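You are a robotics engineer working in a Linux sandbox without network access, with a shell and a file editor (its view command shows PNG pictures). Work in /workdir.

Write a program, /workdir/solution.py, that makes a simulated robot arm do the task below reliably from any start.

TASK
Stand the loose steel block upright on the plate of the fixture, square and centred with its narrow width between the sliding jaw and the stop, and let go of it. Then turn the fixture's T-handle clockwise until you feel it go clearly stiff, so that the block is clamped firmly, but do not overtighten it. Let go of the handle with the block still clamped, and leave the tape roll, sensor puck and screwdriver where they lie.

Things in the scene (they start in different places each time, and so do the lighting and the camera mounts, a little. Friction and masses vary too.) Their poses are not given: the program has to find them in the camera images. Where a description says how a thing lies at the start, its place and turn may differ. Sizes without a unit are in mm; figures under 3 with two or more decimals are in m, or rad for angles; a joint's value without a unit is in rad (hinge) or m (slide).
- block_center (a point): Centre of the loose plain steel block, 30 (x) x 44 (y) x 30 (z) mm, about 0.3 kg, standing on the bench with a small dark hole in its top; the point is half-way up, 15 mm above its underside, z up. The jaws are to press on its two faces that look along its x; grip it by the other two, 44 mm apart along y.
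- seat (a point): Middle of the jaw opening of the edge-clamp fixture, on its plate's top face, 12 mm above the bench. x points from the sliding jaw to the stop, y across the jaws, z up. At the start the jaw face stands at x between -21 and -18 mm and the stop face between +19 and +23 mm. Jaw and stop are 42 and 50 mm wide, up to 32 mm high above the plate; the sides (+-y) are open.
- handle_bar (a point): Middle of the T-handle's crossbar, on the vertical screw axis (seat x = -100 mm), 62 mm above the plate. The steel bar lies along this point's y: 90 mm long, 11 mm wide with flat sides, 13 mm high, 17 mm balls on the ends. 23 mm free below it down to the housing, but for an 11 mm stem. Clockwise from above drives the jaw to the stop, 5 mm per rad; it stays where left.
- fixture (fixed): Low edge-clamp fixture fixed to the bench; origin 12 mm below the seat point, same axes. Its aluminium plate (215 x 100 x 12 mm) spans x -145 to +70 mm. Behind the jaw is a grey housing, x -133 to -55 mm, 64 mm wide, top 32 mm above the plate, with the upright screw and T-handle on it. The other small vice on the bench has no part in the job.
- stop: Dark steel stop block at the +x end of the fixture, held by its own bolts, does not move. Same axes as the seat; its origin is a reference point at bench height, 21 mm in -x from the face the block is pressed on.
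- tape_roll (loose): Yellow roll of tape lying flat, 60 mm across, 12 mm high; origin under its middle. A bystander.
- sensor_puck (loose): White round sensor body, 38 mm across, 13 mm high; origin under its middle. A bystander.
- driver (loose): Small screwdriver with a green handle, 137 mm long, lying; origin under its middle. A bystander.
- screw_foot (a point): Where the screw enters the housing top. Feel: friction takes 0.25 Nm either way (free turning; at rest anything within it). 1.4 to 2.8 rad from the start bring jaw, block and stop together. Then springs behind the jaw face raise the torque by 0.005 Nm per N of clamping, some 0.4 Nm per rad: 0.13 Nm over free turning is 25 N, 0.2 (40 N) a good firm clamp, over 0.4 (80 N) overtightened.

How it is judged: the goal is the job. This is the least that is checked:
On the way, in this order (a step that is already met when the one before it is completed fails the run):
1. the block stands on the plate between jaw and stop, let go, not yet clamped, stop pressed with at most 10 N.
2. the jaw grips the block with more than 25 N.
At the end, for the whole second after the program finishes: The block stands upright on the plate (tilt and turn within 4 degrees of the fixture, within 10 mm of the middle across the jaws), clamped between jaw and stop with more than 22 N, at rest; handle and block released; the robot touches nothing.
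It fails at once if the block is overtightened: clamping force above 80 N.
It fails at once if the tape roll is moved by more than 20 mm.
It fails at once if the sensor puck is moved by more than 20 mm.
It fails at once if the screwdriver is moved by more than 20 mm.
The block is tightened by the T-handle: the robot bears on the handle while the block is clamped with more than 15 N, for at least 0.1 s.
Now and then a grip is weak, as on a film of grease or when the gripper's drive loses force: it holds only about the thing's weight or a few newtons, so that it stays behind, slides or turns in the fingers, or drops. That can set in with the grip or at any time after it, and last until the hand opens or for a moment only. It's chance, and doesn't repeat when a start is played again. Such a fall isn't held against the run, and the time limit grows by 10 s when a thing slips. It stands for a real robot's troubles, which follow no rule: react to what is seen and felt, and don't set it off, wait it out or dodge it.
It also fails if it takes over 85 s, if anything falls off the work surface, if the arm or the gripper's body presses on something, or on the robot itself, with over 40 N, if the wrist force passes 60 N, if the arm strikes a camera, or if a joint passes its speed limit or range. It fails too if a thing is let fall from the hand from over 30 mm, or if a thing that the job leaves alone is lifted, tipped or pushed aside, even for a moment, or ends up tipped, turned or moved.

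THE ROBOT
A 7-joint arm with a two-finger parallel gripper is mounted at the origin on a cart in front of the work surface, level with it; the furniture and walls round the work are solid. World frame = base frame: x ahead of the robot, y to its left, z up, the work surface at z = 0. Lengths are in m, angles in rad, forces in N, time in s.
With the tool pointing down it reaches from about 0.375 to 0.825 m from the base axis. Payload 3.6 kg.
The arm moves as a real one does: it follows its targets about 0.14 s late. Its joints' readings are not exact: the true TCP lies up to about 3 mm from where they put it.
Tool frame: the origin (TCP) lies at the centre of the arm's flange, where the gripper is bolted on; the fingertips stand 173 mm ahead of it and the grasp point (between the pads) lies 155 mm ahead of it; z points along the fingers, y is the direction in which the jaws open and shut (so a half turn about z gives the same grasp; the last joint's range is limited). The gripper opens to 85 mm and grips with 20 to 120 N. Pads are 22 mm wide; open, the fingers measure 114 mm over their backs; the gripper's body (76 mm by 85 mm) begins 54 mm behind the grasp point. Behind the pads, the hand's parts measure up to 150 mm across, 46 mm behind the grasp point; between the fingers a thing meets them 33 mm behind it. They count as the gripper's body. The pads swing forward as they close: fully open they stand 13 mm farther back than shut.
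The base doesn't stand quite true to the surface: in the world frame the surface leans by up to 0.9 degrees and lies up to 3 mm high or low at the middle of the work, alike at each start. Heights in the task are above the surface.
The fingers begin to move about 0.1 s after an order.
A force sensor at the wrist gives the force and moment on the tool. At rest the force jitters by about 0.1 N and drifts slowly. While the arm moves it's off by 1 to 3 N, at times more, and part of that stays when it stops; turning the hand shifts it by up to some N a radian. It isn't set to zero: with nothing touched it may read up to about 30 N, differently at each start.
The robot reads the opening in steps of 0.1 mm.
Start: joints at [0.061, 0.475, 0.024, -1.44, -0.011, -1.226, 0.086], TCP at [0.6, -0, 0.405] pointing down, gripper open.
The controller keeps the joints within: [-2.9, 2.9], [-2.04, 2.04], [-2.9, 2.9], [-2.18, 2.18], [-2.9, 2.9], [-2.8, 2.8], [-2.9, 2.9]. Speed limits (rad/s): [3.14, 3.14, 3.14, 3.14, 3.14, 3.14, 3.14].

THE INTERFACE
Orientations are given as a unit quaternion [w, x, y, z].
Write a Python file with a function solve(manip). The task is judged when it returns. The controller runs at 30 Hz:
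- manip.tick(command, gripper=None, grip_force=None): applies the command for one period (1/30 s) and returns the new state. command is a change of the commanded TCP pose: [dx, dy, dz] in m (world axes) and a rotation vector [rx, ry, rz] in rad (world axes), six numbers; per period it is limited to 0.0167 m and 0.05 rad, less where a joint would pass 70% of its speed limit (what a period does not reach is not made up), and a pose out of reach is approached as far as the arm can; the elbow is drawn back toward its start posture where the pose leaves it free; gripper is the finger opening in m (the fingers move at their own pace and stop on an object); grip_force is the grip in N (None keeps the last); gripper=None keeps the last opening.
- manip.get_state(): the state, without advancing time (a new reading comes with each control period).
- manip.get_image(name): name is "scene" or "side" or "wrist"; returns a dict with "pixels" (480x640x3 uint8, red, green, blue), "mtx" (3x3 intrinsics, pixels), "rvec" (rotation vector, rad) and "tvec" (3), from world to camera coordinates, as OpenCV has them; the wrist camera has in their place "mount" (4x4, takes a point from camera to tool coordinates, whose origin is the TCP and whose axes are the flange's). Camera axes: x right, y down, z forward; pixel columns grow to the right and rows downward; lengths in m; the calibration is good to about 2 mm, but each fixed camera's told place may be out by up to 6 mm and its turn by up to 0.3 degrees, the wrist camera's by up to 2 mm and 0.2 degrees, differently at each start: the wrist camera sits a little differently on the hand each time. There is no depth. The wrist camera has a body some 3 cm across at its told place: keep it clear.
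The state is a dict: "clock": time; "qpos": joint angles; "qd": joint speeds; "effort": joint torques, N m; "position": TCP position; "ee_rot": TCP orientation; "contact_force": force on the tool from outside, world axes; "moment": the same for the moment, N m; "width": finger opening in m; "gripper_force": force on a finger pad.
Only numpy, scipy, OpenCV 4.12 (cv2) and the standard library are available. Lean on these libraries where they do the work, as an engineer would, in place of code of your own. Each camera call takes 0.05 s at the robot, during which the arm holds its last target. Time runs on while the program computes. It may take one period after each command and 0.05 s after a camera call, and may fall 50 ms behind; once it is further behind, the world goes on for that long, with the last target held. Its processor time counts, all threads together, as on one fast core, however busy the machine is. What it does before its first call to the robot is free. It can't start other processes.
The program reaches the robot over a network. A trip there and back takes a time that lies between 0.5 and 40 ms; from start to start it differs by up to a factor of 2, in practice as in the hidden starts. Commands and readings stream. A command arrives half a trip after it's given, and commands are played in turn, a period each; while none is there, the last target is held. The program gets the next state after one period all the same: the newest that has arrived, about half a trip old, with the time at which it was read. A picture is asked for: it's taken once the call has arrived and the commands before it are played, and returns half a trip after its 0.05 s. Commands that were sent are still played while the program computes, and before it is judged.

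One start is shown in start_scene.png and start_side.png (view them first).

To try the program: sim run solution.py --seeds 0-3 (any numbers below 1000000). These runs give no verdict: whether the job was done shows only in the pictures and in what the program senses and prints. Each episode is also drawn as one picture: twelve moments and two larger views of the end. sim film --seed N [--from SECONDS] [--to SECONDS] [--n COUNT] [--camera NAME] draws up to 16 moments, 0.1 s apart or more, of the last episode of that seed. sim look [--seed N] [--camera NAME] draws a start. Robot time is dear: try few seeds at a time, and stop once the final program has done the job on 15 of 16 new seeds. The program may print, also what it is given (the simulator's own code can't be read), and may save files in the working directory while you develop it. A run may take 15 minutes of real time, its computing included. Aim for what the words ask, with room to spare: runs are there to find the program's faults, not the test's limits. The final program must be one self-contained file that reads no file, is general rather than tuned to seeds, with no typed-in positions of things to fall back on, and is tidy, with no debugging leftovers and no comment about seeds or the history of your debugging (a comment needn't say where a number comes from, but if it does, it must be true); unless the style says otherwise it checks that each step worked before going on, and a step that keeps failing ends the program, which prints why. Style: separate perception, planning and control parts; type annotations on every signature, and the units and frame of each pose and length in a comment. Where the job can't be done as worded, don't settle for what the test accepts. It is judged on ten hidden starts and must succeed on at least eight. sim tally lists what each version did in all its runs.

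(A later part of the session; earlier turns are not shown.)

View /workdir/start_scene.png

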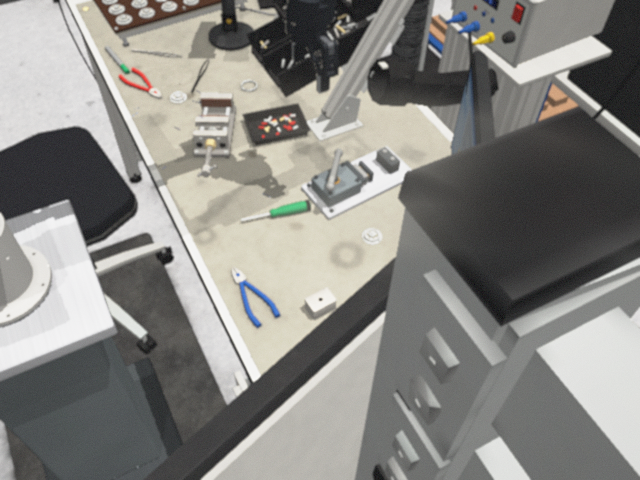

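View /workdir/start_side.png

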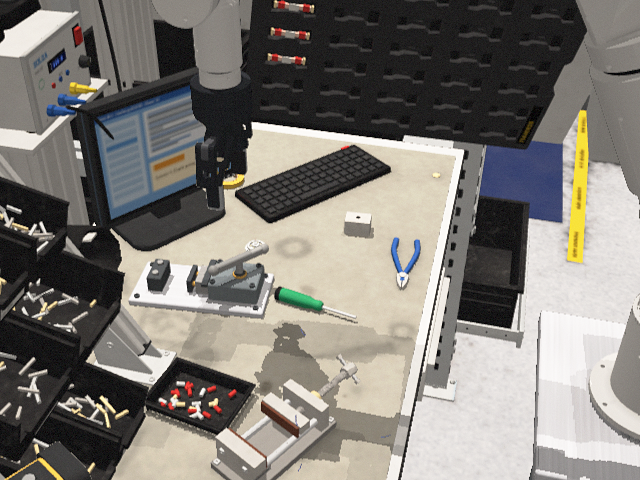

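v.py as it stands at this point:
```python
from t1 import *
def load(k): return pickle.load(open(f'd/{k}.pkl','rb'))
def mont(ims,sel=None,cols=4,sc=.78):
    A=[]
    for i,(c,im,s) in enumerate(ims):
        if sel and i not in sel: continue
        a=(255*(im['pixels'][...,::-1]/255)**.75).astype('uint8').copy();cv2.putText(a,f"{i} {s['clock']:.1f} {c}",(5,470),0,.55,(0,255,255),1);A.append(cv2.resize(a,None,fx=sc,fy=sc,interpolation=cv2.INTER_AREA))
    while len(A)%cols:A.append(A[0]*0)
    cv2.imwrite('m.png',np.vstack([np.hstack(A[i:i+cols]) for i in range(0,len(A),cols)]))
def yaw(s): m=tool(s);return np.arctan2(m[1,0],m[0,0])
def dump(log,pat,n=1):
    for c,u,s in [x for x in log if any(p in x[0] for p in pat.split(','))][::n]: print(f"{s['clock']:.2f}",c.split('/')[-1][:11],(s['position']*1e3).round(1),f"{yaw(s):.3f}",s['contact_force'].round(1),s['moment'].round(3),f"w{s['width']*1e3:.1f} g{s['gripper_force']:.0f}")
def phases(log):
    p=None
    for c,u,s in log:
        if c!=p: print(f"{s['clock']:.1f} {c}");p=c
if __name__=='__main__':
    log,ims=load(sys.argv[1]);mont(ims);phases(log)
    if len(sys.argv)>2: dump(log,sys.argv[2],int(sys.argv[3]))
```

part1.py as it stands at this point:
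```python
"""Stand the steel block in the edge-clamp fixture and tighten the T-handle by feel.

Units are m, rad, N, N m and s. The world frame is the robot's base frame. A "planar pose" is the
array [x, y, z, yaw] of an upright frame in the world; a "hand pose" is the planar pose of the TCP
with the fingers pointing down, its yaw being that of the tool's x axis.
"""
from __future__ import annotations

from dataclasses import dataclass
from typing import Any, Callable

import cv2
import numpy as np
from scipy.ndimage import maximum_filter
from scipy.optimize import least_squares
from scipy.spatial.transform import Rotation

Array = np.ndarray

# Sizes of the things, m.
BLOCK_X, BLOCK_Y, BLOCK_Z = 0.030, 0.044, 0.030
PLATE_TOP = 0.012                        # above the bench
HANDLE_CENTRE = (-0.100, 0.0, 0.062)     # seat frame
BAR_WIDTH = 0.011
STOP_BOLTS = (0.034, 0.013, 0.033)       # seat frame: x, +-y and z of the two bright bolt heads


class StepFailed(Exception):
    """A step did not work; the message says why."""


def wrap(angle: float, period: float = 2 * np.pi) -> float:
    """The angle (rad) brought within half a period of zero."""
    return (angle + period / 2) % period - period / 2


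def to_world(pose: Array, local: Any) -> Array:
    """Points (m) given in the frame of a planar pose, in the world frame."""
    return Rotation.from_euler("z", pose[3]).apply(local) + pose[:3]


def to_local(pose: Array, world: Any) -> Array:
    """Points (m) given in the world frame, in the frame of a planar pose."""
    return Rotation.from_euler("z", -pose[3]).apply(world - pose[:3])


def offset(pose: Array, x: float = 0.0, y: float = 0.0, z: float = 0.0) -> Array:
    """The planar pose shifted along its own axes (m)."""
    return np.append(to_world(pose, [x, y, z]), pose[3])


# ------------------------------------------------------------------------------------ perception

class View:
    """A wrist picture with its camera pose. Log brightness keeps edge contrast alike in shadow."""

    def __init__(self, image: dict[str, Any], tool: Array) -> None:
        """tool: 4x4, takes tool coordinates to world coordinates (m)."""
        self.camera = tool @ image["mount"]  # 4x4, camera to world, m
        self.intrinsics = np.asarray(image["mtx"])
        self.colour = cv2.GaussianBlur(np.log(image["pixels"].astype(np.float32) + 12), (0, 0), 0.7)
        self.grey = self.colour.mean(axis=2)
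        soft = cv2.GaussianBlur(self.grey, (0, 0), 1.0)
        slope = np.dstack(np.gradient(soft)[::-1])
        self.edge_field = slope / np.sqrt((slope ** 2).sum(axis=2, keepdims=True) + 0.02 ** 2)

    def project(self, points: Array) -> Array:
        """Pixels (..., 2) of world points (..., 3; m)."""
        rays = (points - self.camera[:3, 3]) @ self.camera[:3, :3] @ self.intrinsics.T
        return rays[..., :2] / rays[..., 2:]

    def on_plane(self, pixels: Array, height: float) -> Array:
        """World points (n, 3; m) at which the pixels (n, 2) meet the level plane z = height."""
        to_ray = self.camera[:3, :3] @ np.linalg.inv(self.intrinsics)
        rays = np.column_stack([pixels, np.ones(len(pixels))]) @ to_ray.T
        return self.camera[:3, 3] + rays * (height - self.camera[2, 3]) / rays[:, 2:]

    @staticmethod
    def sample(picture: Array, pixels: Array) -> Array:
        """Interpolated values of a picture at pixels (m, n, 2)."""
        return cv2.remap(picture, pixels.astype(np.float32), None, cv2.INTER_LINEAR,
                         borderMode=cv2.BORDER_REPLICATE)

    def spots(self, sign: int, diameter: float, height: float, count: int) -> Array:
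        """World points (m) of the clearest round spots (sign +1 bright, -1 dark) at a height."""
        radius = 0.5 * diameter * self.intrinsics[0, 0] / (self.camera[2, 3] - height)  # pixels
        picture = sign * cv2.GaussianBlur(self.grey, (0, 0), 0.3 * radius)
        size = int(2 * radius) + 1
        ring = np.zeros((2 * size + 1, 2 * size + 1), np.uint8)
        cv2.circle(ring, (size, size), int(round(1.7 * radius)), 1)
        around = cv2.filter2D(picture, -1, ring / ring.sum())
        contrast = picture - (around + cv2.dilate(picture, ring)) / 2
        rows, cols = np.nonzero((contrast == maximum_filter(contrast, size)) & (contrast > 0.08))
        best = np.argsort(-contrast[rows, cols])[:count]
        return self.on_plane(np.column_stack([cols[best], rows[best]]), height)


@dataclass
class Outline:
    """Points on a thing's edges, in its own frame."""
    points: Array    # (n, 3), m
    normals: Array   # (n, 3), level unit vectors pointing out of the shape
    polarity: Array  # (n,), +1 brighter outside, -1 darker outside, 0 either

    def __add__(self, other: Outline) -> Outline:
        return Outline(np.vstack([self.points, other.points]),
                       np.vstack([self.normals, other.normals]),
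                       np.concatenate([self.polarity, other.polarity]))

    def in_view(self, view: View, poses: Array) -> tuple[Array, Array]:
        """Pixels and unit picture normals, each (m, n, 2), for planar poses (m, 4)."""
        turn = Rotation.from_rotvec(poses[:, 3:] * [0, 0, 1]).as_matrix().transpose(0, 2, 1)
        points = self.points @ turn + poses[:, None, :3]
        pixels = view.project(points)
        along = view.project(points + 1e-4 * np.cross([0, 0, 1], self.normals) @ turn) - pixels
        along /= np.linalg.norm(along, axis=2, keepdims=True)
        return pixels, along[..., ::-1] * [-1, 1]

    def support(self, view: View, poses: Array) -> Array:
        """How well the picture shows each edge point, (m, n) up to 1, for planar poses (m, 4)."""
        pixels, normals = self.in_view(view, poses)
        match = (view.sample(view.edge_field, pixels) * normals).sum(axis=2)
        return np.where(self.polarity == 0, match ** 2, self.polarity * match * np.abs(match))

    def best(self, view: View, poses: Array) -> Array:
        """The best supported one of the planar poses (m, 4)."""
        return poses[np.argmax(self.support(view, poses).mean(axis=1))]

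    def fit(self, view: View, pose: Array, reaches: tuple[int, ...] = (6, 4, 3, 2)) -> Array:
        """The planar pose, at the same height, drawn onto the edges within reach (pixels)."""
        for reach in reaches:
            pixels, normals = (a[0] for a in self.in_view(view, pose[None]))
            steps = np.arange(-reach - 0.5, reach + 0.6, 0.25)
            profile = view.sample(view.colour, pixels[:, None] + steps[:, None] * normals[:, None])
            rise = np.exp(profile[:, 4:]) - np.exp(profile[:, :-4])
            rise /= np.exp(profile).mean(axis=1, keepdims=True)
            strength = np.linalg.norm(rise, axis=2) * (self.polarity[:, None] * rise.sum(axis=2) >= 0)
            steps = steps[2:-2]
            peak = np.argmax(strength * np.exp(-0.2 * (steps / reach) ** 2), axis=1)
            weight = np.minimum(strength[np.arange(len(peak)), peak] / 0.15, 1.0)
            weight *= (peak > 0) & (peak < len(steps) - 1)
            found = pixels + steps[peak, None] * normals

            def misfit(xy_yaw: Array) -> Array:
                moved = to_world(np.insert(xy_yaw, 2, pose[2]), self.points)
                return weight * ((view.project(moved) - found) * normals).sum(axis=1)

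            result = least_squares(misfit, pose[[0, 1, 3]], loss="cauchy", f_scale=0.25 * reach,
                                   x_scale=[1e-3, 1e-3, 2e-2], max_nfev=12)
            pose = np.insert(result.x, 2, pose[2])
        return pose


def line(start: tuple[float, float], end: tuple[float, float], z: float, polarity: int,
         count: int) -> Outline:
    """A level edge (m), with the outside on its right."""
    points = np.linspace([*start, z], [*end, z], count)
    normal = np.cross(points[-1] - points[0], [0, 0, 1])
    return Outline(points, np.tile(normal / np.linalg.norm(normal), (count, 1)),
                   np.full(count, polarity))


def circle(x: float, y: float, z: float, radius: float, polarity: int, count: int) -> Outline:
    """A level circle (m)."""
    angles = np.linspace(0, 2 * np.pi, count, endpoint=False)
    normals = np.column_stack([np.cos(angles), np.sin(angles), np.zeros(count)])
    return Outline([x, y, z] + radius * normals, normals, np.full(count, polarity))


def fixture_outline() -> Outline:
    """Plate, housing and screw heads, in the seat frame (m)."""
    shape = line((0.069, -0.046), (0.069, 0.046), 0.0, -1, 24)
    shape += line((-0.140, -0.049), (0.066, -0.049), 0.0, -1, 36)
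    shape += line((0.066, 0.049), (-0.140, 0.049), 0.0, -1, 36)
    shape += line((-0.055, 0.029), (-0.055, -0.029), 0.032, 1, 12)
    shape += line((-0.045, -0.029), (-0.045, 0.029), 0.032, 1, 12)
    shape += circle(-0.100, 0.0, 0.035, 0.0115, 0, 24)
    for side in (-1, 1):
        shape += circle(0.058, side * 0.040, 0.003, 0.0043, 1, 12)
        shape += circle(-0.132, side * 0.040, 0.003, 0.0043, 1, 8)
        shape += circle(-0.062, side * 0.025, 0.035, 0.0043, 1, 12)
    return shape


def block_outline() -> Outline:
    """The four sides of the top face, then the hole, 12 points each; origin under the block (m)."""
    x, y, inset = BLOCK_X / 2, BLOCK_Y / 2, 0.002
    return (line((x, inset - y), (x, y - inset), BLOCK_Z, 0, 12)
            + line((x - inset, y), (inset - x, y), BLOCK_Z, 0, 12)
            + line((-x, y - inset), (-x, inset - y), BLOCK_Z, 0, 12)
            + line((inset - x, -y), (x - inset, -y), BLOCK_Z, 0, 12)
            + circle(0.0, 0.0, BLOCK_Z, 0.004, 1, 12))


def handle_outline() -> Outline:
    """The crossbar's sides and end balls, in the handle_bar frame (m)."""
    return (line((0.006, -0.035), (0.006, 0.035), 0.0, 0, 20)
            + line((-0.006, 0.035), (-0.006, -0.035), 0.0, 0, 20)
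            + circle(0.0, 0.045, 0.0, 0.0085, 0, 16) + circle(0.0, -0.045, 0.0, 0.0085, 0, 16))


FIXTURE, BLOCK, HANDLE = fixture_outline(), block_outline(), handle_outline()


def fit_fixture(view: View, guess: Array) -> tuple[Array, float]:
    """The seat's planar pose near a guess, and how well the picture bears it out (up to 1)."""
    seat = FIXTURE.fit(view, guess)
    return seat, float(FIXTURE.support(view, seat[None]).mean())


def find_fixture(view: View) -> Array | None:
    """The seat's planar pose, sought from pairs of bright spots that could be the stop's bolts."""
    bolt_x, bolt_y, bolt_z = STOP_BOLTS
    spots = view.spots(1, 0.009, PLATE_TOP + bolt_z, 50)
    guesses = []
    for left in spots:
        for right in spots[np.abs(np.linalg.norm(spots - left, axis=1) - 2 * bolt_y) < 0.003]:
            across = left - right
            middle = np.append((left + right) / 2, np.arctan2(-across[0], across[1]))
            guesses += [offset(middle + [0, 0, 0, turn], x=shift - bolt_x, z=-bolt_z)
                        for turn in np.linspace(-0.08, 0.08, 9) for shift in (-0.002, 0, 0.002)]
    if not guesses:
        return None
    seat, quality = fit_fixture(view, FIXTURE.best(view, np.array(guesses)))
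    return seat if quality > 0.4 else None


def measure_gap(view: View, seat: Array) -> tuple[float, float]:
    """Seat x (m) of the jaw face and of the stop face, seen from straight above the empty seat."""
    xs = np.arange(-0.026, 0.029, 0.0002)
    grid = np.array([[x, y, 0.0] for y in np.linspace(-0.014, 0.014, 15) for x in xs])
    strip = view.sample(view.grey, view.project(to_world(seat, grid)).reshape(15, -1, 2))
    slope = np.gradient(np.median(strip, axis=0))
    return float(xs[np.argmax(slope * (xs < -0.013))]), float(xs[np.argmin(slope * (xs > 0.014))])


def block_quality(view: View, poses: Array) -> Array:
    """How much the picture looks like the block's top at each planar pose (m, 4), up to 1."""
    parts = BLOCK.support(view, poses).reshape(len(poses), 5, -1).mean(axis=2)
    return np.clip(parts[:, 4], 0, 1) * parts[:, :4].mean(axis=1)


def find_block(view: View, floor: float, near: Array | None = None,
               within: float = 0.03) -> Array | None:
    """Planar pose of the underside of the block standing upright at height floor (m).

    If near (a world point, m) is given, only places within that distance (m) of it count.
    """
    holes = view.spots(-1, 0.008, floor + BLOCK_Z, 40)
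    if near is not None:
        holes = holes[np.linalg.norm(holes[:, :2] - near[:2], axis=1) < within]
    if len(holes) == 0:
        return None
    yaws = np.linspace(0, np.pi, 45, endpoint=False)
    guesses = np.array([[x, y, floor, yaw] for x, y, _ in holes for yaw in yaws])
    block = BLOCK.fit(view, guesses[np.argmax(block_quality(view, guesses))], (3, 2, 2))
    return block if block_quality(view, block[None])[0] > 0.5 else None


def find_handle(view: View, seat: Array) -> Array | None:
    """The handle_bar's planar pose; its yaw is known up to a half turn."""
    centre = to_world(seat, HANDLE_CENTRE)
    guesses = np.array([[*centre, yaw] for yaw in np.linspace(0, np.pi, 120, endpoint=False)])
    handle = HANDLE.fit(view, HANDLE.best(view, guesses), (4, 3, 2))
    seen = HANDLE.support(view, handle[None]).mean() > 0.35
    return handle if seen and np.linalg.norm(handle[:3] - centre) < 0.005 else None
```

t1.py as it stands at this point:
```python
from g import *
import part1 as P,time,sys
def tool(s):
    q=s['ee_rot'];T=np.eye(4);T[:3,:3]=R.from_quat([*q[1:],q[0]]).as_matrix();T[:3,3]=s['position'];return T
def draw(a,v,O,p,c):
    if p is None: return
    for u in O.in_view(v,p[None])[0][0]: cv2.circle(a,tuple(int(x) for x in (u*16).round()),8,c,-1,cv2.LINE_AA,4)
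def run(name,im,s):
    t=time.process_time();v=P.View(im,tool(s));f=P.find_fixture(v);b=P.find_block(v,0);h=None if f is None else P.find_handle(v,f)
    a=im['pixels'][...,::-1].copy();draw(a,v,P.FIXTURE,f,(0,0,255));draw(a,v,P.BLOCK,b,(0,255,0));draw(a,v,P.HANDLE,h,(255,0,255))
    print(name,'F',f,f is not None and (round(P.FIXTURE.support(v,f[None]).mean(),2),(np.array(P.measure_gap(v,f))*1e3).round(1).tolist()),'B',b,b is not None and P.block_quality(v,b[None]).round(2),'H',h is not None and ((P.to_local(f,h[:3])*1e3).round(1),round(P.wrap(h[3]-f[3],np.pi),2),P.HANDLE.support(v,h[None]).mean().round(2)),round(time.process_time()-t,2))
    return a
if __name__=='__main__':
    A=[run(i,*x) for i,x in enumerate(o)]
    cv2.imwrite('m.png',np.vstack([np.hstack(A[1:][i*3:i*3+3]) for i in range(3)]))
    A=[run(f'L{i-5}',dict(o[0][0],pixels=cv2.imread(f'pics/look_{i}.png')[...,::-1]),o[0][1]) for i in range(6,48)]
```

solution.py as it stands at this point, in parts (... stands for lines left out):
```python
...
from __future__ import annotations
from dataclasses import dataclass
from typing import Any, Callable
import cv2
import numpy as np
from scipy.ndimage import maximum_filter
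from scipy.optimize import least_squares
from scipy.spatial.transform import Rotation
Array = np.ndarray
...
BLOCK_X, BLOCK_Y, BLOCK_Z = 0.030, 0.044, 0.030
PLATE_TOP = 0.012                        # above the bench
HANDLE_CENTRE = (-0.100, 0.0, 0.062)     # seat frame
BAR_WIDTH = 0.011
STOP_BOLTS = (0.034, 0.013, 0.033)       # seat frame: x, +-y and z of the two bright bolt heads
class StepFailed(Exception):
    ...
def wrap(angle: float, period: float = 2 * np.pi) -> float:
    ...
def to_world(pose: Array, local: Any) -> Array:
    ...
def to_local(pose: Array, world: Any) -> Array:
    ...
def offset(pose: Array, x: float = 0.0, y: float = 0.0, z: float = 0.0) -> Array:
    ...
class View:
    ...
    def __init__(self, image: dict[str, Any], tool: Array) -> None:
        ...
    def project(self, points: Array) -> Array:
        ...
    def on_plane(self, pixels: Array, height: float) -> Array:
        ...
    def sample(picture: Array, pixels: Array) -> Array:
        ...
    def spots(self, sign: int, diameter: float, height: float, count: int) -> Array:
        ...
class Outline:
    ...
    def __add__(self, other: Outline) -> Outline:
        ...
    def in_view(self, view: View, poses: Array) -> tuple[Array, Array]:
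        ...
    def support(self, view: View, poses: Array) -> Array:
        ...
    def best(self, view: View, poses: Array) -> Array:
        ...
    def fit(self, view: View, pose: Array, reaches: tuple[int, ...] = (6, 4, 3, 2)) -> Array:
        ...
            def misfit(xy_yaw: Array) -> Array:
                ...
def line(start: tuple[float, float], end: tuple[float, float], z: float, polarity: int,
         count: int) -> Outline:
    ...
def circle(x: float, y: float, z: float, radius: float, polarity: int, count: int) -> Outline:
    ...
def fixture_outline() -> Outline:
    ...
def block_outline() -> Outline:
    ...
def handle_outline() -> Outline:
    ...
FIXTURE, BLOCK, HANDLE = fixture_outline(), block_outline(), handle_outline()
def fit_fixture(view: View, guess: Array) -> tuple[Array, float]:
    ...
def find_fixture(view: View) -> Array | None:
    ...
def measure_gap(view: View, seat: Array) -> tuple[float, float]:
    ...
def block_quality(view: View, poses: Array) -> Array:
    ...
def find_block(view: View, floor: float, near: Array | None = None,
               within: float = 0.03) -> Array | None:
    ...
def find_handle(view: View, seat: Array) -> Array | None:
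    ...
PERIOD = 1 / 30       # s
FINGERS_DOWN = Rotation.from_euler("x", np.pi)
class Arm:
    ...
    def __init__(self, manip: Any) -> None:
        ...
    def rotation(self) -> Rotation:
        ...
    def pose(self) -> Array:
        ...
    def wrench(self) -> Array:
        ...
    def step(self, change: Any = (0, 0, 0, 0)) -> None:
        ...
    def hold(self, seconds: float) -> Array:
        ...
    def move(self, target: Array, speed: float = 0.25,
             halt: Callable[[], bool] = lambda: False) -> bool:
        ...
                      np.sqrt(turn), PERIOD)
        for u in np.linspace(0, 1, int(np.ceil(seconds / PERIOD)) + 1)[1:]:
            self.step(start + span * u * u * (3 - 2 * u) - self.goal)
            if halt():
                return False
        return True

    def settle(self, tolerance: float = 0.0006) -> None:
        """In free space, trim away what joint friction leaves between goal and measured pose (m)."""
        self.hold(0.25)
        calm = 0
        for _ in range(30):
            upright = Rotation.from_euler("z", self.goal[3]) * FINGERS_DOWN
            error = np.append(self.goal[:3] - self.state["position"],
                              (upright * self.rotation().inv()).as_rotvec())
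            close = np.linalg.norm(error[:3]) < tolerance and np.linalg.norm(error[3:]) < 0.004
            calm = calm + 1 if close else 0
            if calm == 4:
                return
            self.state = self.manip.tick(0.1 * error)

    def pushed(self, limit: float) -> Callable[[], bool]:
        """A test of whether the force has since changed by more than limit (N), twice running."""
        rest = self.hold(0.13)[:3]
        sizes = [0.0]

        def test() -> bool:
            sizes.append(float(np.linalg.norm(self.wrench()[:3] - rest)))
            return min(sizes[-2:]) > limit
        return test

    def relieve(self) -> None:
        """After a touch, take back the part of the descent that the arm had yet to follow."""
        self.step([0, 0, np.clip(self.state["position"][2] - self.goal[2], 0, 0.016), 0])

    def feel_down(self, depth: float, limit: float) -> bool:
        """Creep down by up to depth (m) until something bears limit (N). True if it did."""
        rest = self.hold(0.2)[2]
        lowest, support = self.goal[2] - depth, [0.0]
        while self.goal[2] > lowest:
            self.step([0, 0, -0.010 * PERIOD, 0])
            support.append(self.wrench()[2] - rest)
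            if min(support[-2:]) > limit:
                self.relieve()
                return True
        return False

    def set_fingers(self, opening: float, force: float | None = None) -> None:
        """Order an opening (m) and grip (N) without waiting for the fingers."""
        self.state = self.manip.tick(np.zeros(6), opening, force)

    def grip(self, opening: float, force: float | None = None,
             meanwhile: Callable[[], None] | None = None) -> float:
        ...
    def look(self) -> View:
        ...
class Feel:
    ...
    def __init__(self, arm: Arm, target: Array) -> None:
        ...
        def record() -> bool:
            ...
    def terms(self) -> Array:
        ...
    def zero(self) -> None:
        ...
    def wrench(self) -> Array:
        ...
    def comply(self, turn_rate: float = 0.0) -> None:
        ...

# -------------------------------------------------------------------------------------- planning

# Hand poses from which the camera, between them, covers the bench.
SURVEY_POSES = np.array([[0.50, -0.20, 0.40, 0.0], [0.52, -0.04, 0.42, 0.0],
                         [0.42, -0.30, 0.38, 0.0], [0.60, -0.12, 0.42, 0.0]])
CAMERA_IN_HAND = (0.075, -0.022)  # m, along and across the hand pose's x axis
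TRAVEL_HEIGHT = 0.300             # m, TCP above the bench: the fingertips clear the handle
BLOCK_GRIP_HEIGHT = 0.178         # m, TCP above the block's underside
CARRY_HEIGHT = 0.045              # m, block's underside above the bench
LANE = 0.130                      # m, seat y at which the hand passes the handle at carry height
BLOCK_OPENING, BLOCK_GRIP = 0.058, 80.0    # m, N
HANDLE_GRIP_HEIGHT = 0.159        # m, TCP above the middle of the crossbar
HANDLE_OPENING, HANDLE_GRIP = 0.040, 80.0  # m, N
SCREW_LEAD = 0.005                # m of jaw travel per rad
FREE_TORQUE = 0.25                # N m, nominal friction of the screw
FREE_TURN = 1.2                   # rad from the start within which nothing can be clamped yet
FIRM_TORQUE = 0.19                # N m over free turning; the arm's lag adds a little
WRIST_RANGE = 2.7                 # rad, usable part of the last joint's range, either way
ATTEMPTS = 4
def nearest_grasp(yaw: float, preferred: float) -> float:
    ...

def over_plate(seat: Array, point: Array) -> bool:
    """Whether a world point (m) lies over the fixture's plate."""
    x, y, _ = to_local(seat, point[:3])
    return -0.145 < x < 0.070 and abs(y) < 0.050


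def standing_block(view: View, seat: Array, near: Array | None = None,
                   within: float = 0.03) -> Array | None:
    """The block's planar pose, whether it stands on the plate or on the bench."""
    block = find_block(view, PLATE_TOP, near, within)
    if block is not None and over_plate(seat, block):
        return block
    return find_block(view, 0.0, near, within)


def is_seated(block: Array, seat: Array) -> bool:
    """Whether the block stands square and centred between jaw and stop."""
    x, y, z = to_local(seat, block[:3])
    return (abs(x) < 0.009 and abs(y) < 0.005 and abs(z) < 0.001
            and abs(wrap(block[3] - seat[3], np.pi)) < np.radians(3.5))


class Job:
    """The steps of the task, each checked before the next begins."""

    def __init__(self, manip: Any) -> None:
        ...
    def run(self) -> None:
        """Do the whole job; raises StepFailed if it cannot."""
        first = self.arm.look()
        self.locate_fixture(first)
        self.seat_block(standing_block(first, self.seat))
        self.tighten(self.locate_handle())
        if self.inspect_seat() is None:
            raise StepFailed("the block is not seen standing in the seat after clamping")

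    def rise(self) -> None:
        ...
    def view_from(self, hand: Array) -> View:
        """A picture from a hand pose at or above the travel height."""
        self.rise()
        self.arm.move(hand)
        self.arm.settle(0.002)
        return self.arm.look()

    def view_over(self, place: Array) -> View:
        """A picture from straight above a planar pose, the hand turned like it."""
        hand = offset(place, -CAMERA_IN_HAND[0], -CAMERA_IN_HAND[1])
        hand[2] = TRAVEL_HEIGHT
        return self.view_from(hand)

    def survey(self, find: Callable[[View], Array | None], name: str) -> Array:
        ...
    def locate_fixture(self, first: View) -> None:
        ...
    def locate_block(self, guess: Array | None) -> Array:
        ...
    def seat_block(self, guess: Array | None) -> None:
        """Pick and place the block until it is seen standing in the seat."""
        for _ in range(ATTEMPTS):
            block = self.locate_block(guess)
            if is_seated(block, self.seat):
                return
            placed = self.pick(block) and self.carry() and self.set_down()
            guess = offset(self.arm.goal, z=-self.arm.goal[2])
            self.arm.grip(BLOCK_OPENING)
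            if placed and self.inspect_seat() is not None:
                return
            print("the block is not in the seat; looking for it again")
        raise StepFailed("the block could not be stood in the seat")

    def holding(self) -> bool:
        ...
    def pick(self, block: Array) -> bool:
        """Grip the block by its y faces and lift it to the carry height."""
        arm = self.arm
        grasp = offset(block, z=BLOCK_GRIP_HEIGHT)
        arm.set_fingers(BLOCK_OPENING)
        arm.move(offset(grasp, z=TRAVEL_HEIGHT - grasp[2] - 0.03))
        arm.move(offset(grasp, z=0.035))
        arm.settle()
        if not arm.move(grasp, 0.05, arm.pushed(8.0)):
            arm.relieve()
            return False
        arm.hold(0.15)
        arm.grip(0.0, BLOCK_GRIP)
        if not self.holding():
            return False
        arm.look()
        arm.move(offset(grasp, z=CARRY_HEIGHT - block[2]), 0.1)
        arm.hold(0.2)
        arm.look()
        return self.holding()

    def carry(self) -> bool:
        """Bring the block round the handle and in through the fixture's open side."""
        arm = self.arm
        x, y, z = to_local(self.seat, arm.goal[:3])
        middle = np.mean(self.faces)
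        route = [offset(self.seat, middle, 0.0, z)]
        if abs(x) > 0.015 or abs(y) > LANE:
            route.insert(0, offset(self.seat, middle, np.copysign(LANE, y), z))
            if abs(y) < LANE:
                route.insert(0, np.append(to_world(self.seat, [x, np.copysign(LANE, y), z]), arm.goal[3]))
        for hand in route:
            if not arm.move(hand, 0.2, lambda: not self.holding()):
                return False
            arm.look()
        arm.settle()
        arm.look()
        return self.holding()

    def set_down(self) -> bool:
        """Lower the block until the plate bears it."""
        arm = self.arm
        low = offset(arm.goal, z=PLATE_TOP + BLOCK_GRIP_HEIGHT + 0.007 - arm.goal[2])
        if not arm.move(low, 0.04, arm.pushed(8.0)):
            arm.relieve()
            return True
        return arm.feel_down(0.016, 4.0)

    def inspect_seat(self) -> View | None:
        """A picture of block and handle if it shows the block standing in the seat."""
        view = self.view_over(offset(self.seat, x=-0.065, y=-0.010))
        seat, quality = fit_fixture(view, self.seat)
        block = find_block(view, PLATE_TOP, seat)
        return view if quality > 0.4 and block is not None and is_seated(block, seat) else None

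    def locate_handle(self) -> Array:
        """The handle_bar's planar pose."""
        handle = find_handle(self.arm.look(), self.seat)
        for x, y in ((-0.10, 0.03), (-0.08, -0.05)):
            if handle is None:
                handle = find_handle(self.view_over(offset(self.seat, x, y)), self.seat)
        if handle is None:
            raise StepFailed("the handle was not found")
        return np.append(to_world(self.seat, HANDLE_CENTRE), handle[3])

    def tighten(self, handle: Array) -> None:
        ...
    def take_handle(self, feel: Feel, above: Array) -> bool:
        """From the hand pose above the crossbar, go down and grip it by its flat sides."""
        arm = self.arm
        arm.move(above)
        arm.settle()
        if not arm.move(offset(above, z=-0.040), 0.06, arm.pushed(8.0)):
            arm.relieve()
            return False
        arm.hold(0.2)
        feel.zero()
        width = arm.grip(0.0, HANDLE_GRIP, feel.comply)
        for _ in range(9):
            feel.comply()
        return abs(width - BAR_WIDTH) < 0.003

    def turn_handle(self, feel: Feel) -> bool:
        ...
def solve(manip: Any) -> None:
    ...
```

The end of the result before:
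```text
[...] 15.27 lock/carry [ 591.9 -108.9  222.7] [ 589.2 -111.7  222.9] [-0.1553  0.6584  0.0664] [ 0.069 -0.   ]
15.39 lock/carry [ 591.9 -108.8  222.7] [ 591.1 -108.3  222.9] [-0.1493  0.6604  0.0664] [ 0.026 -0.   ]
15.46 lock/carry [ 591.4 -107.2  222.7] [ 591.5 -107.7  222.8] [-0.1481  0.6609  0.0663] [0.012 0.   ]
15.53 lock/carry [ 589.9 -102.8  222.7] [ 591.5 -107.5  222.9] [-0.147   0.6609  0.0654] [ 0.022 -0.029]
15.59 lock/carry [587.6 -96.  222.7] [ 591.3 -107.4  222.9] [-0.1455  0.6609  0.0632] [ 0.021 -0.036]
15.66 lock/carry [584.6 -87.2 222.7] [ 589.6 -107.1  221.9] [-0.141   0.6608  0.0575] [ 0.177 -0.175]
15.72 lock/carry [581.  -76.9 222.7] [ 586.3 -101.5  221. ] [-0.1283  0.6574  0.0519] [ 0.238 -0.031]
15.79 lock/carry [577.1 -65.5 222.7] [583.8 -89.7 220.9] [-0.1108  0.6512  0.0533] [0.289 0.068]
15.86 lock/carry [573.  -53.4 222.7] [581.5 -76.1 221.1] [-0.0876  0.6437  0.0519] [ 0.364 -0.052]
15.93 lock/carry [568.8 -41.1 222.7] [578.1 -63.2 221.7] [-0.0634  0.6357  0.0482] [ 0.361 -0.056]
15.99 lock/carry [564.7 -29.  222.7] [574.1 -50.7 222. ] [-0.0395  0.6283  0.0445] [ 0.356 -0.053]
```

```bash
cd /workdir; python3 - <<'E'
import re
def sub(s,a,b):
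    assert s.count(a)==1,a
    return s.replace(a,b)
def between(s,a,b,new):
    i=s.index(a);j=s.index(b,i);return s[:i]+new+s[j:]
s=open('part1.py').read()
s=sub(s,'''    def fit(self, view: View, pose: Array, reaches: tuple[int, ...] = (6, 4, 3, 2)) -> Array:
        """The planar pose, at the same height, drawn onto the edges within reach (pixels)."""
''','''    def fit(self, view: View, pose: Array, reaches: tuple[int, ...],
            free_height: bool = False) -> Array:
        """The planar pose drawn onto the edges found within each reach (pixels) in turn."""
        axes = np.diag([1e-3, 1e-3, 1e-3, 2e-2])[[True, True, free_height, True]]
''')
s=between(s,"            def misfit(","        return pose\n\n\ndef line",'''            def misfit(change: Array) -> Array:
                moved = to_world(pose + change @ axes, self.points)
                return weight * ((view.project(moved) - found) * normals).sum(axis=1)

            pose = pose + least_squares(misfit, np.zeros(len(axes)), loss="cauchy",
                                        f_scale=0.25 * reach, max_nfev=12).x @ axes
''')
s=sub(s,"FIXTURE.fit(view, guess)","FIXTURE.fit(view, guess, (6, 4, 3, 2))")
s=between(s,"def find_block(","def find_handle",'''def find_block(view: View, near: Array | None = None, within: float = 0.03) -> Array | None:
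    """Planar pose of the underside of the upright block, its height judged from its size.

    If near (a world point, m) is given, only places within that distance (m) of it count.
    """
    yaws = np.linspace(0, np.pi, 45, endpoint=False)
    guesses = np.array([[x, y, floor, yaw] for floor in (0.0, PLATE_TOP)
                        for x, y, _ in view.spots(-1, HOLE, floor + BLOCK_Z, 40)
                        if near is None or np.hypot(x - near[0], y - near[1]) < within
                        for yaw in yaws])
    if len(guesses) == 0:
        return None
    block = BLOCK.fit(view, guesses[np.argmax(block_quality(view, guesses))], (3, 2, 2), True)
    return block if block_quality(view, block[None])[0] > 0.55 and abs(block[2]) < 0.03 else None


def find_hole(view: View, expected: Array) -> Array | None:
    """The pixel of the hole in the held block, which is expected at a world point (m)."""
    pixels = view.project(view.spots(-1, HOLE, expected[2], 20))
    close = pixels[np.linalg.norm(pixels - view.project(expected), axis=1) < 25]
    return close[0] if len(close) else None


''')
s=sub(s,"BLOCK_Z, 0.004, 1, 12","BLOCK_Z, HOLE / 2, 1, 12")
s=sub(s,"PLATE_TOP = 0.012 ","HOLE = 0.008                             # diameter of the hole in the block's top\nPLATE_TOP = 0.012 ")
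open('part1.py','w').write(s)

s=open('part2.py').read()
s=between(s,"    def settle(","    def pushed",'''    def settle(self, tolerance: float = 0.0012) -> None:
        """In free space, wait until the hand rests within tolerance (m) of the goal.

        The joints stick and break loose, so the command is trimmed only gently.
        """
        self.hold(0.2)
        calm = 0
        for _ in range(45):
            upright = Rotation.from_euler("z", self.goal[3]) * FINGERS_DOWN
            error = np.append(self.goal[:3] - self.state["position"],
                              (upright * self.rotation().inv()).as_rotvec())
            close = np.linalg.norm(error[:3]) < tolerance and np.linalg.norm(error[3:]) < 0.006
            calm = calm + 1 if close else 0
            if calm == 5:
                return
            self.state = self.manip.tick(0.025 * error)

''')
s=between(s,"    def feel_down","    def set_fingers",'''    def feel_down(self, depth: float, limit: float) -> bool:
        """Creep down by up to depth (m) until something bears limit (N). True if it did."""
        lowest = self.goal[2] - depth
        lifts = [self.hold(0.2)[2]] * 20
        while self.goal[2] > lowest:
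            self.step([0, 0, -0.012 * PERIOD, 0])
            lifts.append(self.wrench()[2])
            if min(lifts[-2:]) - np.median(lifts[-45:]) > limit:
                self.relieve()
                return True
        return False

''')
s=between(s,"def standing_block","def is_seated",'''def standing_block(view: View, seat: Array, near: Array | None = None,
                   within: float = 0.03) -> Array | None:
    """The block's planar pose, set on the plate or the bench unless it is clearly higher."""
    block = find_block(view, near, within)
    if block is None:
        return None
    floor = PLATE_TOP if over_plate(seat, block) else 0.0
    if block[2] < floor + 0.009:
        top = view.project(block[:3] + [0, 0, BLOCK_Z])
        block[:3] = view.on_plane(top[None], floor + BLOCK_Z)[0] - [0, 0, BLOCK_Z]
    return block


''')
s=sub(s,"if self.inspect_seat() is None:","if not self.block_in_seat():")
s=sub(s,"self.inspect_seat() is not None","self.block_in_seat()")
s=sub(s,'''        hand[2] = TRAVEL_HEIGHT
''','''        hand[:2] *= max(1.0, NEAREST_REACH / np.linalg.norm(hand[:2]))
        hand[2] = TRAVEL_HEIGHT
''')
s=sub(s,"TRAVEL_HEIGHT = 0.300 ","NEAREST_REACH = 0.390             # m, TCP from the base axis\nTRAVEL_HEIGHT = 0.300 ")
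s=between(s,"        arm.look()\n        arm.move(offset(grasp, z=CARRY","    def carry",'''        gripped = self.held_hole()
        arm.move(offset(grasp, z=CARRY_HEIGHT - block[2]), 0.1)
        arm.hold(0.2)
        lifted = self.held_hole()
        if not self.holding():
            return False
        moved = gripped is not None and (lifted is None or np.linalg.norm(lifted - gripped) > 2.5)
        if moved or arm.state["gripper_force"] < BLOCK_GRIP / 2:
            print("the grip on the block is weak; setting it back")
            arm.feel_down(arm.goal[2] - grasp[2] + 0.002, 4.0)
            return False
        return True

    def held_hole(self) -> Array | None:
        """The pixel at which the wrist camera sees the hole of the block in the hand."""
        return find_hole(self.arm.look(), self.arm.pose()[:3] + [0, 0, BLOCK_Z - BLOCK_GRIP_HEIGHT])

''')
s=sub(s,"            arm.look()\n        arm.settle()\n        arm.look()\n","        arm.settle()\n")
s=between(s,"    def set_down","        if handle is None:\n            raise",'''    def set_down(self) -> bool:
        """Lower the block until the plate bears it; slowly, as it may have slid in the fingers."""
        return self.arm.feel_down(CARRY_HEIGHT - PLATE_TOP + 0.008, 4.0)

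    def block_in_seat(self) -> bool:
        """Look whether the block stands in the seat."""
        view = self.view_over(self.seat)
        seat, quality = fit_fixture(view, self.seat)
        block = standing_block(view, seat, seat)
        return quality > 0.4 and block is not None and is_seated(block, seat)

    def locate_handle(self) -> Array:
        """The handle_bar's planar pose."""
        handle = None
        for x, y in ((-0.08, 0.0), (-0.10, 0.05), (-0.08, -0.05)):
            if handle is None:
                handle = find_handle(self.view_over(offset(self.seat, x, y)), self.seat)
''')
s=s.replace("BLOCK_OPENING, BLOCK_GRIP = 0.058, 80.0","BLOCK_OPENING, BLOCK_GRIP = 0.058, 60.0")
s=sub(s,"abs(width - BAR_WIDTH) < 0.003","-0.004 < width - BAR_WIDTH < 0.001")
open('part2.py','w').write(s)
E
sed -i 's/P.find_block(v,0)/P.find_block(v)/' t1.py; python3 t1.py | sed 's/.*B \(.*\) H.*) \(.*\)/\1 \2/' | cut -c1-80
cat > t2.py <<'E'
from v import *
for k in sys.argv[1:]:
  log,ims=load(k)
  for c,im,s in ims:
    v=P.View(im,tool(s))
    if 'pick' in c or 'carry' in c:
        e=s['position']+[0,0,.03-.178];print(c,P.find_hole(v,e),v.project(e))
    else:
        b=P.find_block(v);print(c,b,b is not None and P.block_quality(v,b[None]))
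E
python3 t2.py 038fa68b 0119aa80
```

```text
[ 0.6079 -0.1869 -0.0008  2.2657] [0.94] 0.46
[ 0.6069 -0.1857 -0.0006  2.2665] [0.94] 0.45
[ 0.608  -0.1863 -0.0005  2.2641] [0.95] 0.46
3 F None False B [ 0.6081 -0.1861  0.0002  2.2627] [0.95] H False 0.38
4 F [ 0.6303 -0.0087  0.012   0.0981] (np.float64(0.58), [-21.0, 18.0]) B [ 0.60
[ 0.6076 -0.1865  0.      2.2684] [0.95] 0.44
6 F None False B [ 0.6067 -0.1863  0.0008  2.268 ] [0.95] H False 0.44
None False 0.36
[ 0.6076 -0.1864 -0.0002  2.2679] [0.95] 0.48
None False 0.48
L1 F None False B None False H False 0.41
[ 0.5236 -0.2704 -0.0005  0.8276] [0.88] 0.46
[ 0.5439 -0.2861  0.0005  3.0706] [0.9] 0.37
[ 0.5256 -0.1982 -0.0013  2.9078] [0.87] 0.32
[ 0.521  -0.1495 -0.0006  2.9148] [0.87] 0.36
[ 0.5003 -0.278   0.0007  1.2973] [0.9] 0.29
[ 0.5692 -0.203   0.0003  2.8033] [0.94] 0.3
[ 0.4498 -0.3486  0.0022  1.7313] [0.88] 0.32
[ 0.4577 -0.3507  0.001   1.4606] [0.9] 0.31
[ 0.4616 -0.2364 -0.0035  0.7314] [0.9] 0.47
[ 0.4635 -0.2308  0.0007  1.2745] [0.89] 0.47
[ 0.468  -0.2373 -0.0005  0.1835] [0.9] 0.35
None False 0.26
[ 0.47   -0.3707  0.0005  2.7791] [0.63] 0.26
[ 0.4586 -0.3276  0.0032  2.8056] [0.87] 0.33
[ 0.5229 -0.2632  0.0026  3.0279] [0.88] 0.35
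[ 0.4862 -0.1699 -0.0004  1.9465] [0.91] 0.3
[ 0.4818 -0.2678  0.0025  3.0837] [0.9] 0.33
[ 0.5128 -0.1735 -0.0022  0.9858] [0.91] 0.38
None False 0.4
[ 0.5997 -0.2001  0.001   2.9915] [0.93] 0.4
[ 0.6163 -0.1883 -0.0022  1.1838] [0.93] 0.42
[ 0.5675 -0.2222  0.0052  0.1577] [0.92] 0.39
[ 0.5214 -0.2142 -0.0028  2.1263] [0.84] 0.39
[ 0.5822 -0.1986  0.0014  2.9474] [0.93] 0.41
[ 0.492  -0.2781  0.0005  0.3425] [0.9] 0.4
None False 0.37
[ 0.4816 -0.1416 -0.0035  1.3263] [0.9] 0.35
[ 0.5169 -0.2694 -0.0024  1.1366] [0.9] 0.34
[ 0.5012 -0.2937 -0.0012  3.0247] [0.89] 0.35
[ 0.5096 -0.2275 -0.0031  1.1104] [0.92] 0.41
[ 0.4893 -0.3052  0.0025  0.4706] [0.83] 0.32
[ 0.5044 -0.3392 -0.0029  1.2145] [0.9] 0.37
[ 0.5547 -0.2624  0.003   0.4863] [0.91] 0.34
[ 0.5674 -0.2218 -0.0012  0.5227] [0.92] 0.33
[ 0.4741 -0.2685 -0.003   1.0192] [0.9] 0.32
[ 0.4447 -0.3511 -0.0029  0.9428] [0.9] 0.34
[ 0.5044 -0.2468  0.0016  0.5309] [0.89] 0.4
[ 0.4854 -0.1944 -0.0034  0.8813] [0.91] 0.35
None False 0.39
[ 0.4671 -0.2286  0.0023  0.0741] [0.9] 0.39
[ 0.5668 -0.2049  0.0023  0.1691] [0.93] 0.39
 [ 0.6079 -0.1869 -0.0008  2.2657] [0.9419]
locate_fixture/view_over/view_from [ 0.6079 -0.1869 -0.0008  2.2667] [0.9456]
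seat_block/locate_block/view_over/view_from [ 0.6087 -0.1861  0.0015  2.2647] [0.9297]
seat_block/pick [252. 336.] [252.8494 334.0271]
seat_block/pick [253. 336.] [253.6704 334.2075]
seat_block/carry [252. 336.] [253.1547 336.1908]
seat_block/carry [252. 336.] [254.1237 334.0989]
seat_block/carry [252. 336.] [253.6791 334.3958]
seat_block/inspect_seat/view_over/view_from None False
seat_block/locate_block/view_over/view_from [ 0.6308 -0.0084  0.0154  0.0906] [0.7729]
locate_handle [ 0.6308 -0.0084  0.0155  0.093 ] [0.7634]
inspect_seat/view_over/view_from None False
 None False
locate_fixture/survey/view_from [ 0.4382 -0.3992  0.0002  2.9929] [0.8941]
locate_fixture/view_over/view_from None False
seat_block/locate_block/survey/view_from [ 0.4384 -0.3993  0.0013  2.9917] [0.8843]
seat_block/locate_block/view_over/view_from [ 0.437  -0.3982 -0.0005  2.9949] [0.9306]
seat_block/pick [246. 335.] [252.85   334.0315]
seat_block/pick [246. 335.] [253.6115 334.1121]
seat_block/carry [246. 335.] [253.5726 334.1537]
seat_block/carry [246. 335.] [253.895  333.8156]
seat_block/carry [246. 335.] [253.656  334.2121]
seat_block/inspect_seat/view_over/view_from None False
seat_block/locate_block/view_over/view_from [0.5488 0.0183 0.0114 0.3407] [0.6237]
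locate_handle [0.5488 0.0183 0.0127 0.357 ] [0.6271]
inspect_seat/view_over/view_from None False
```

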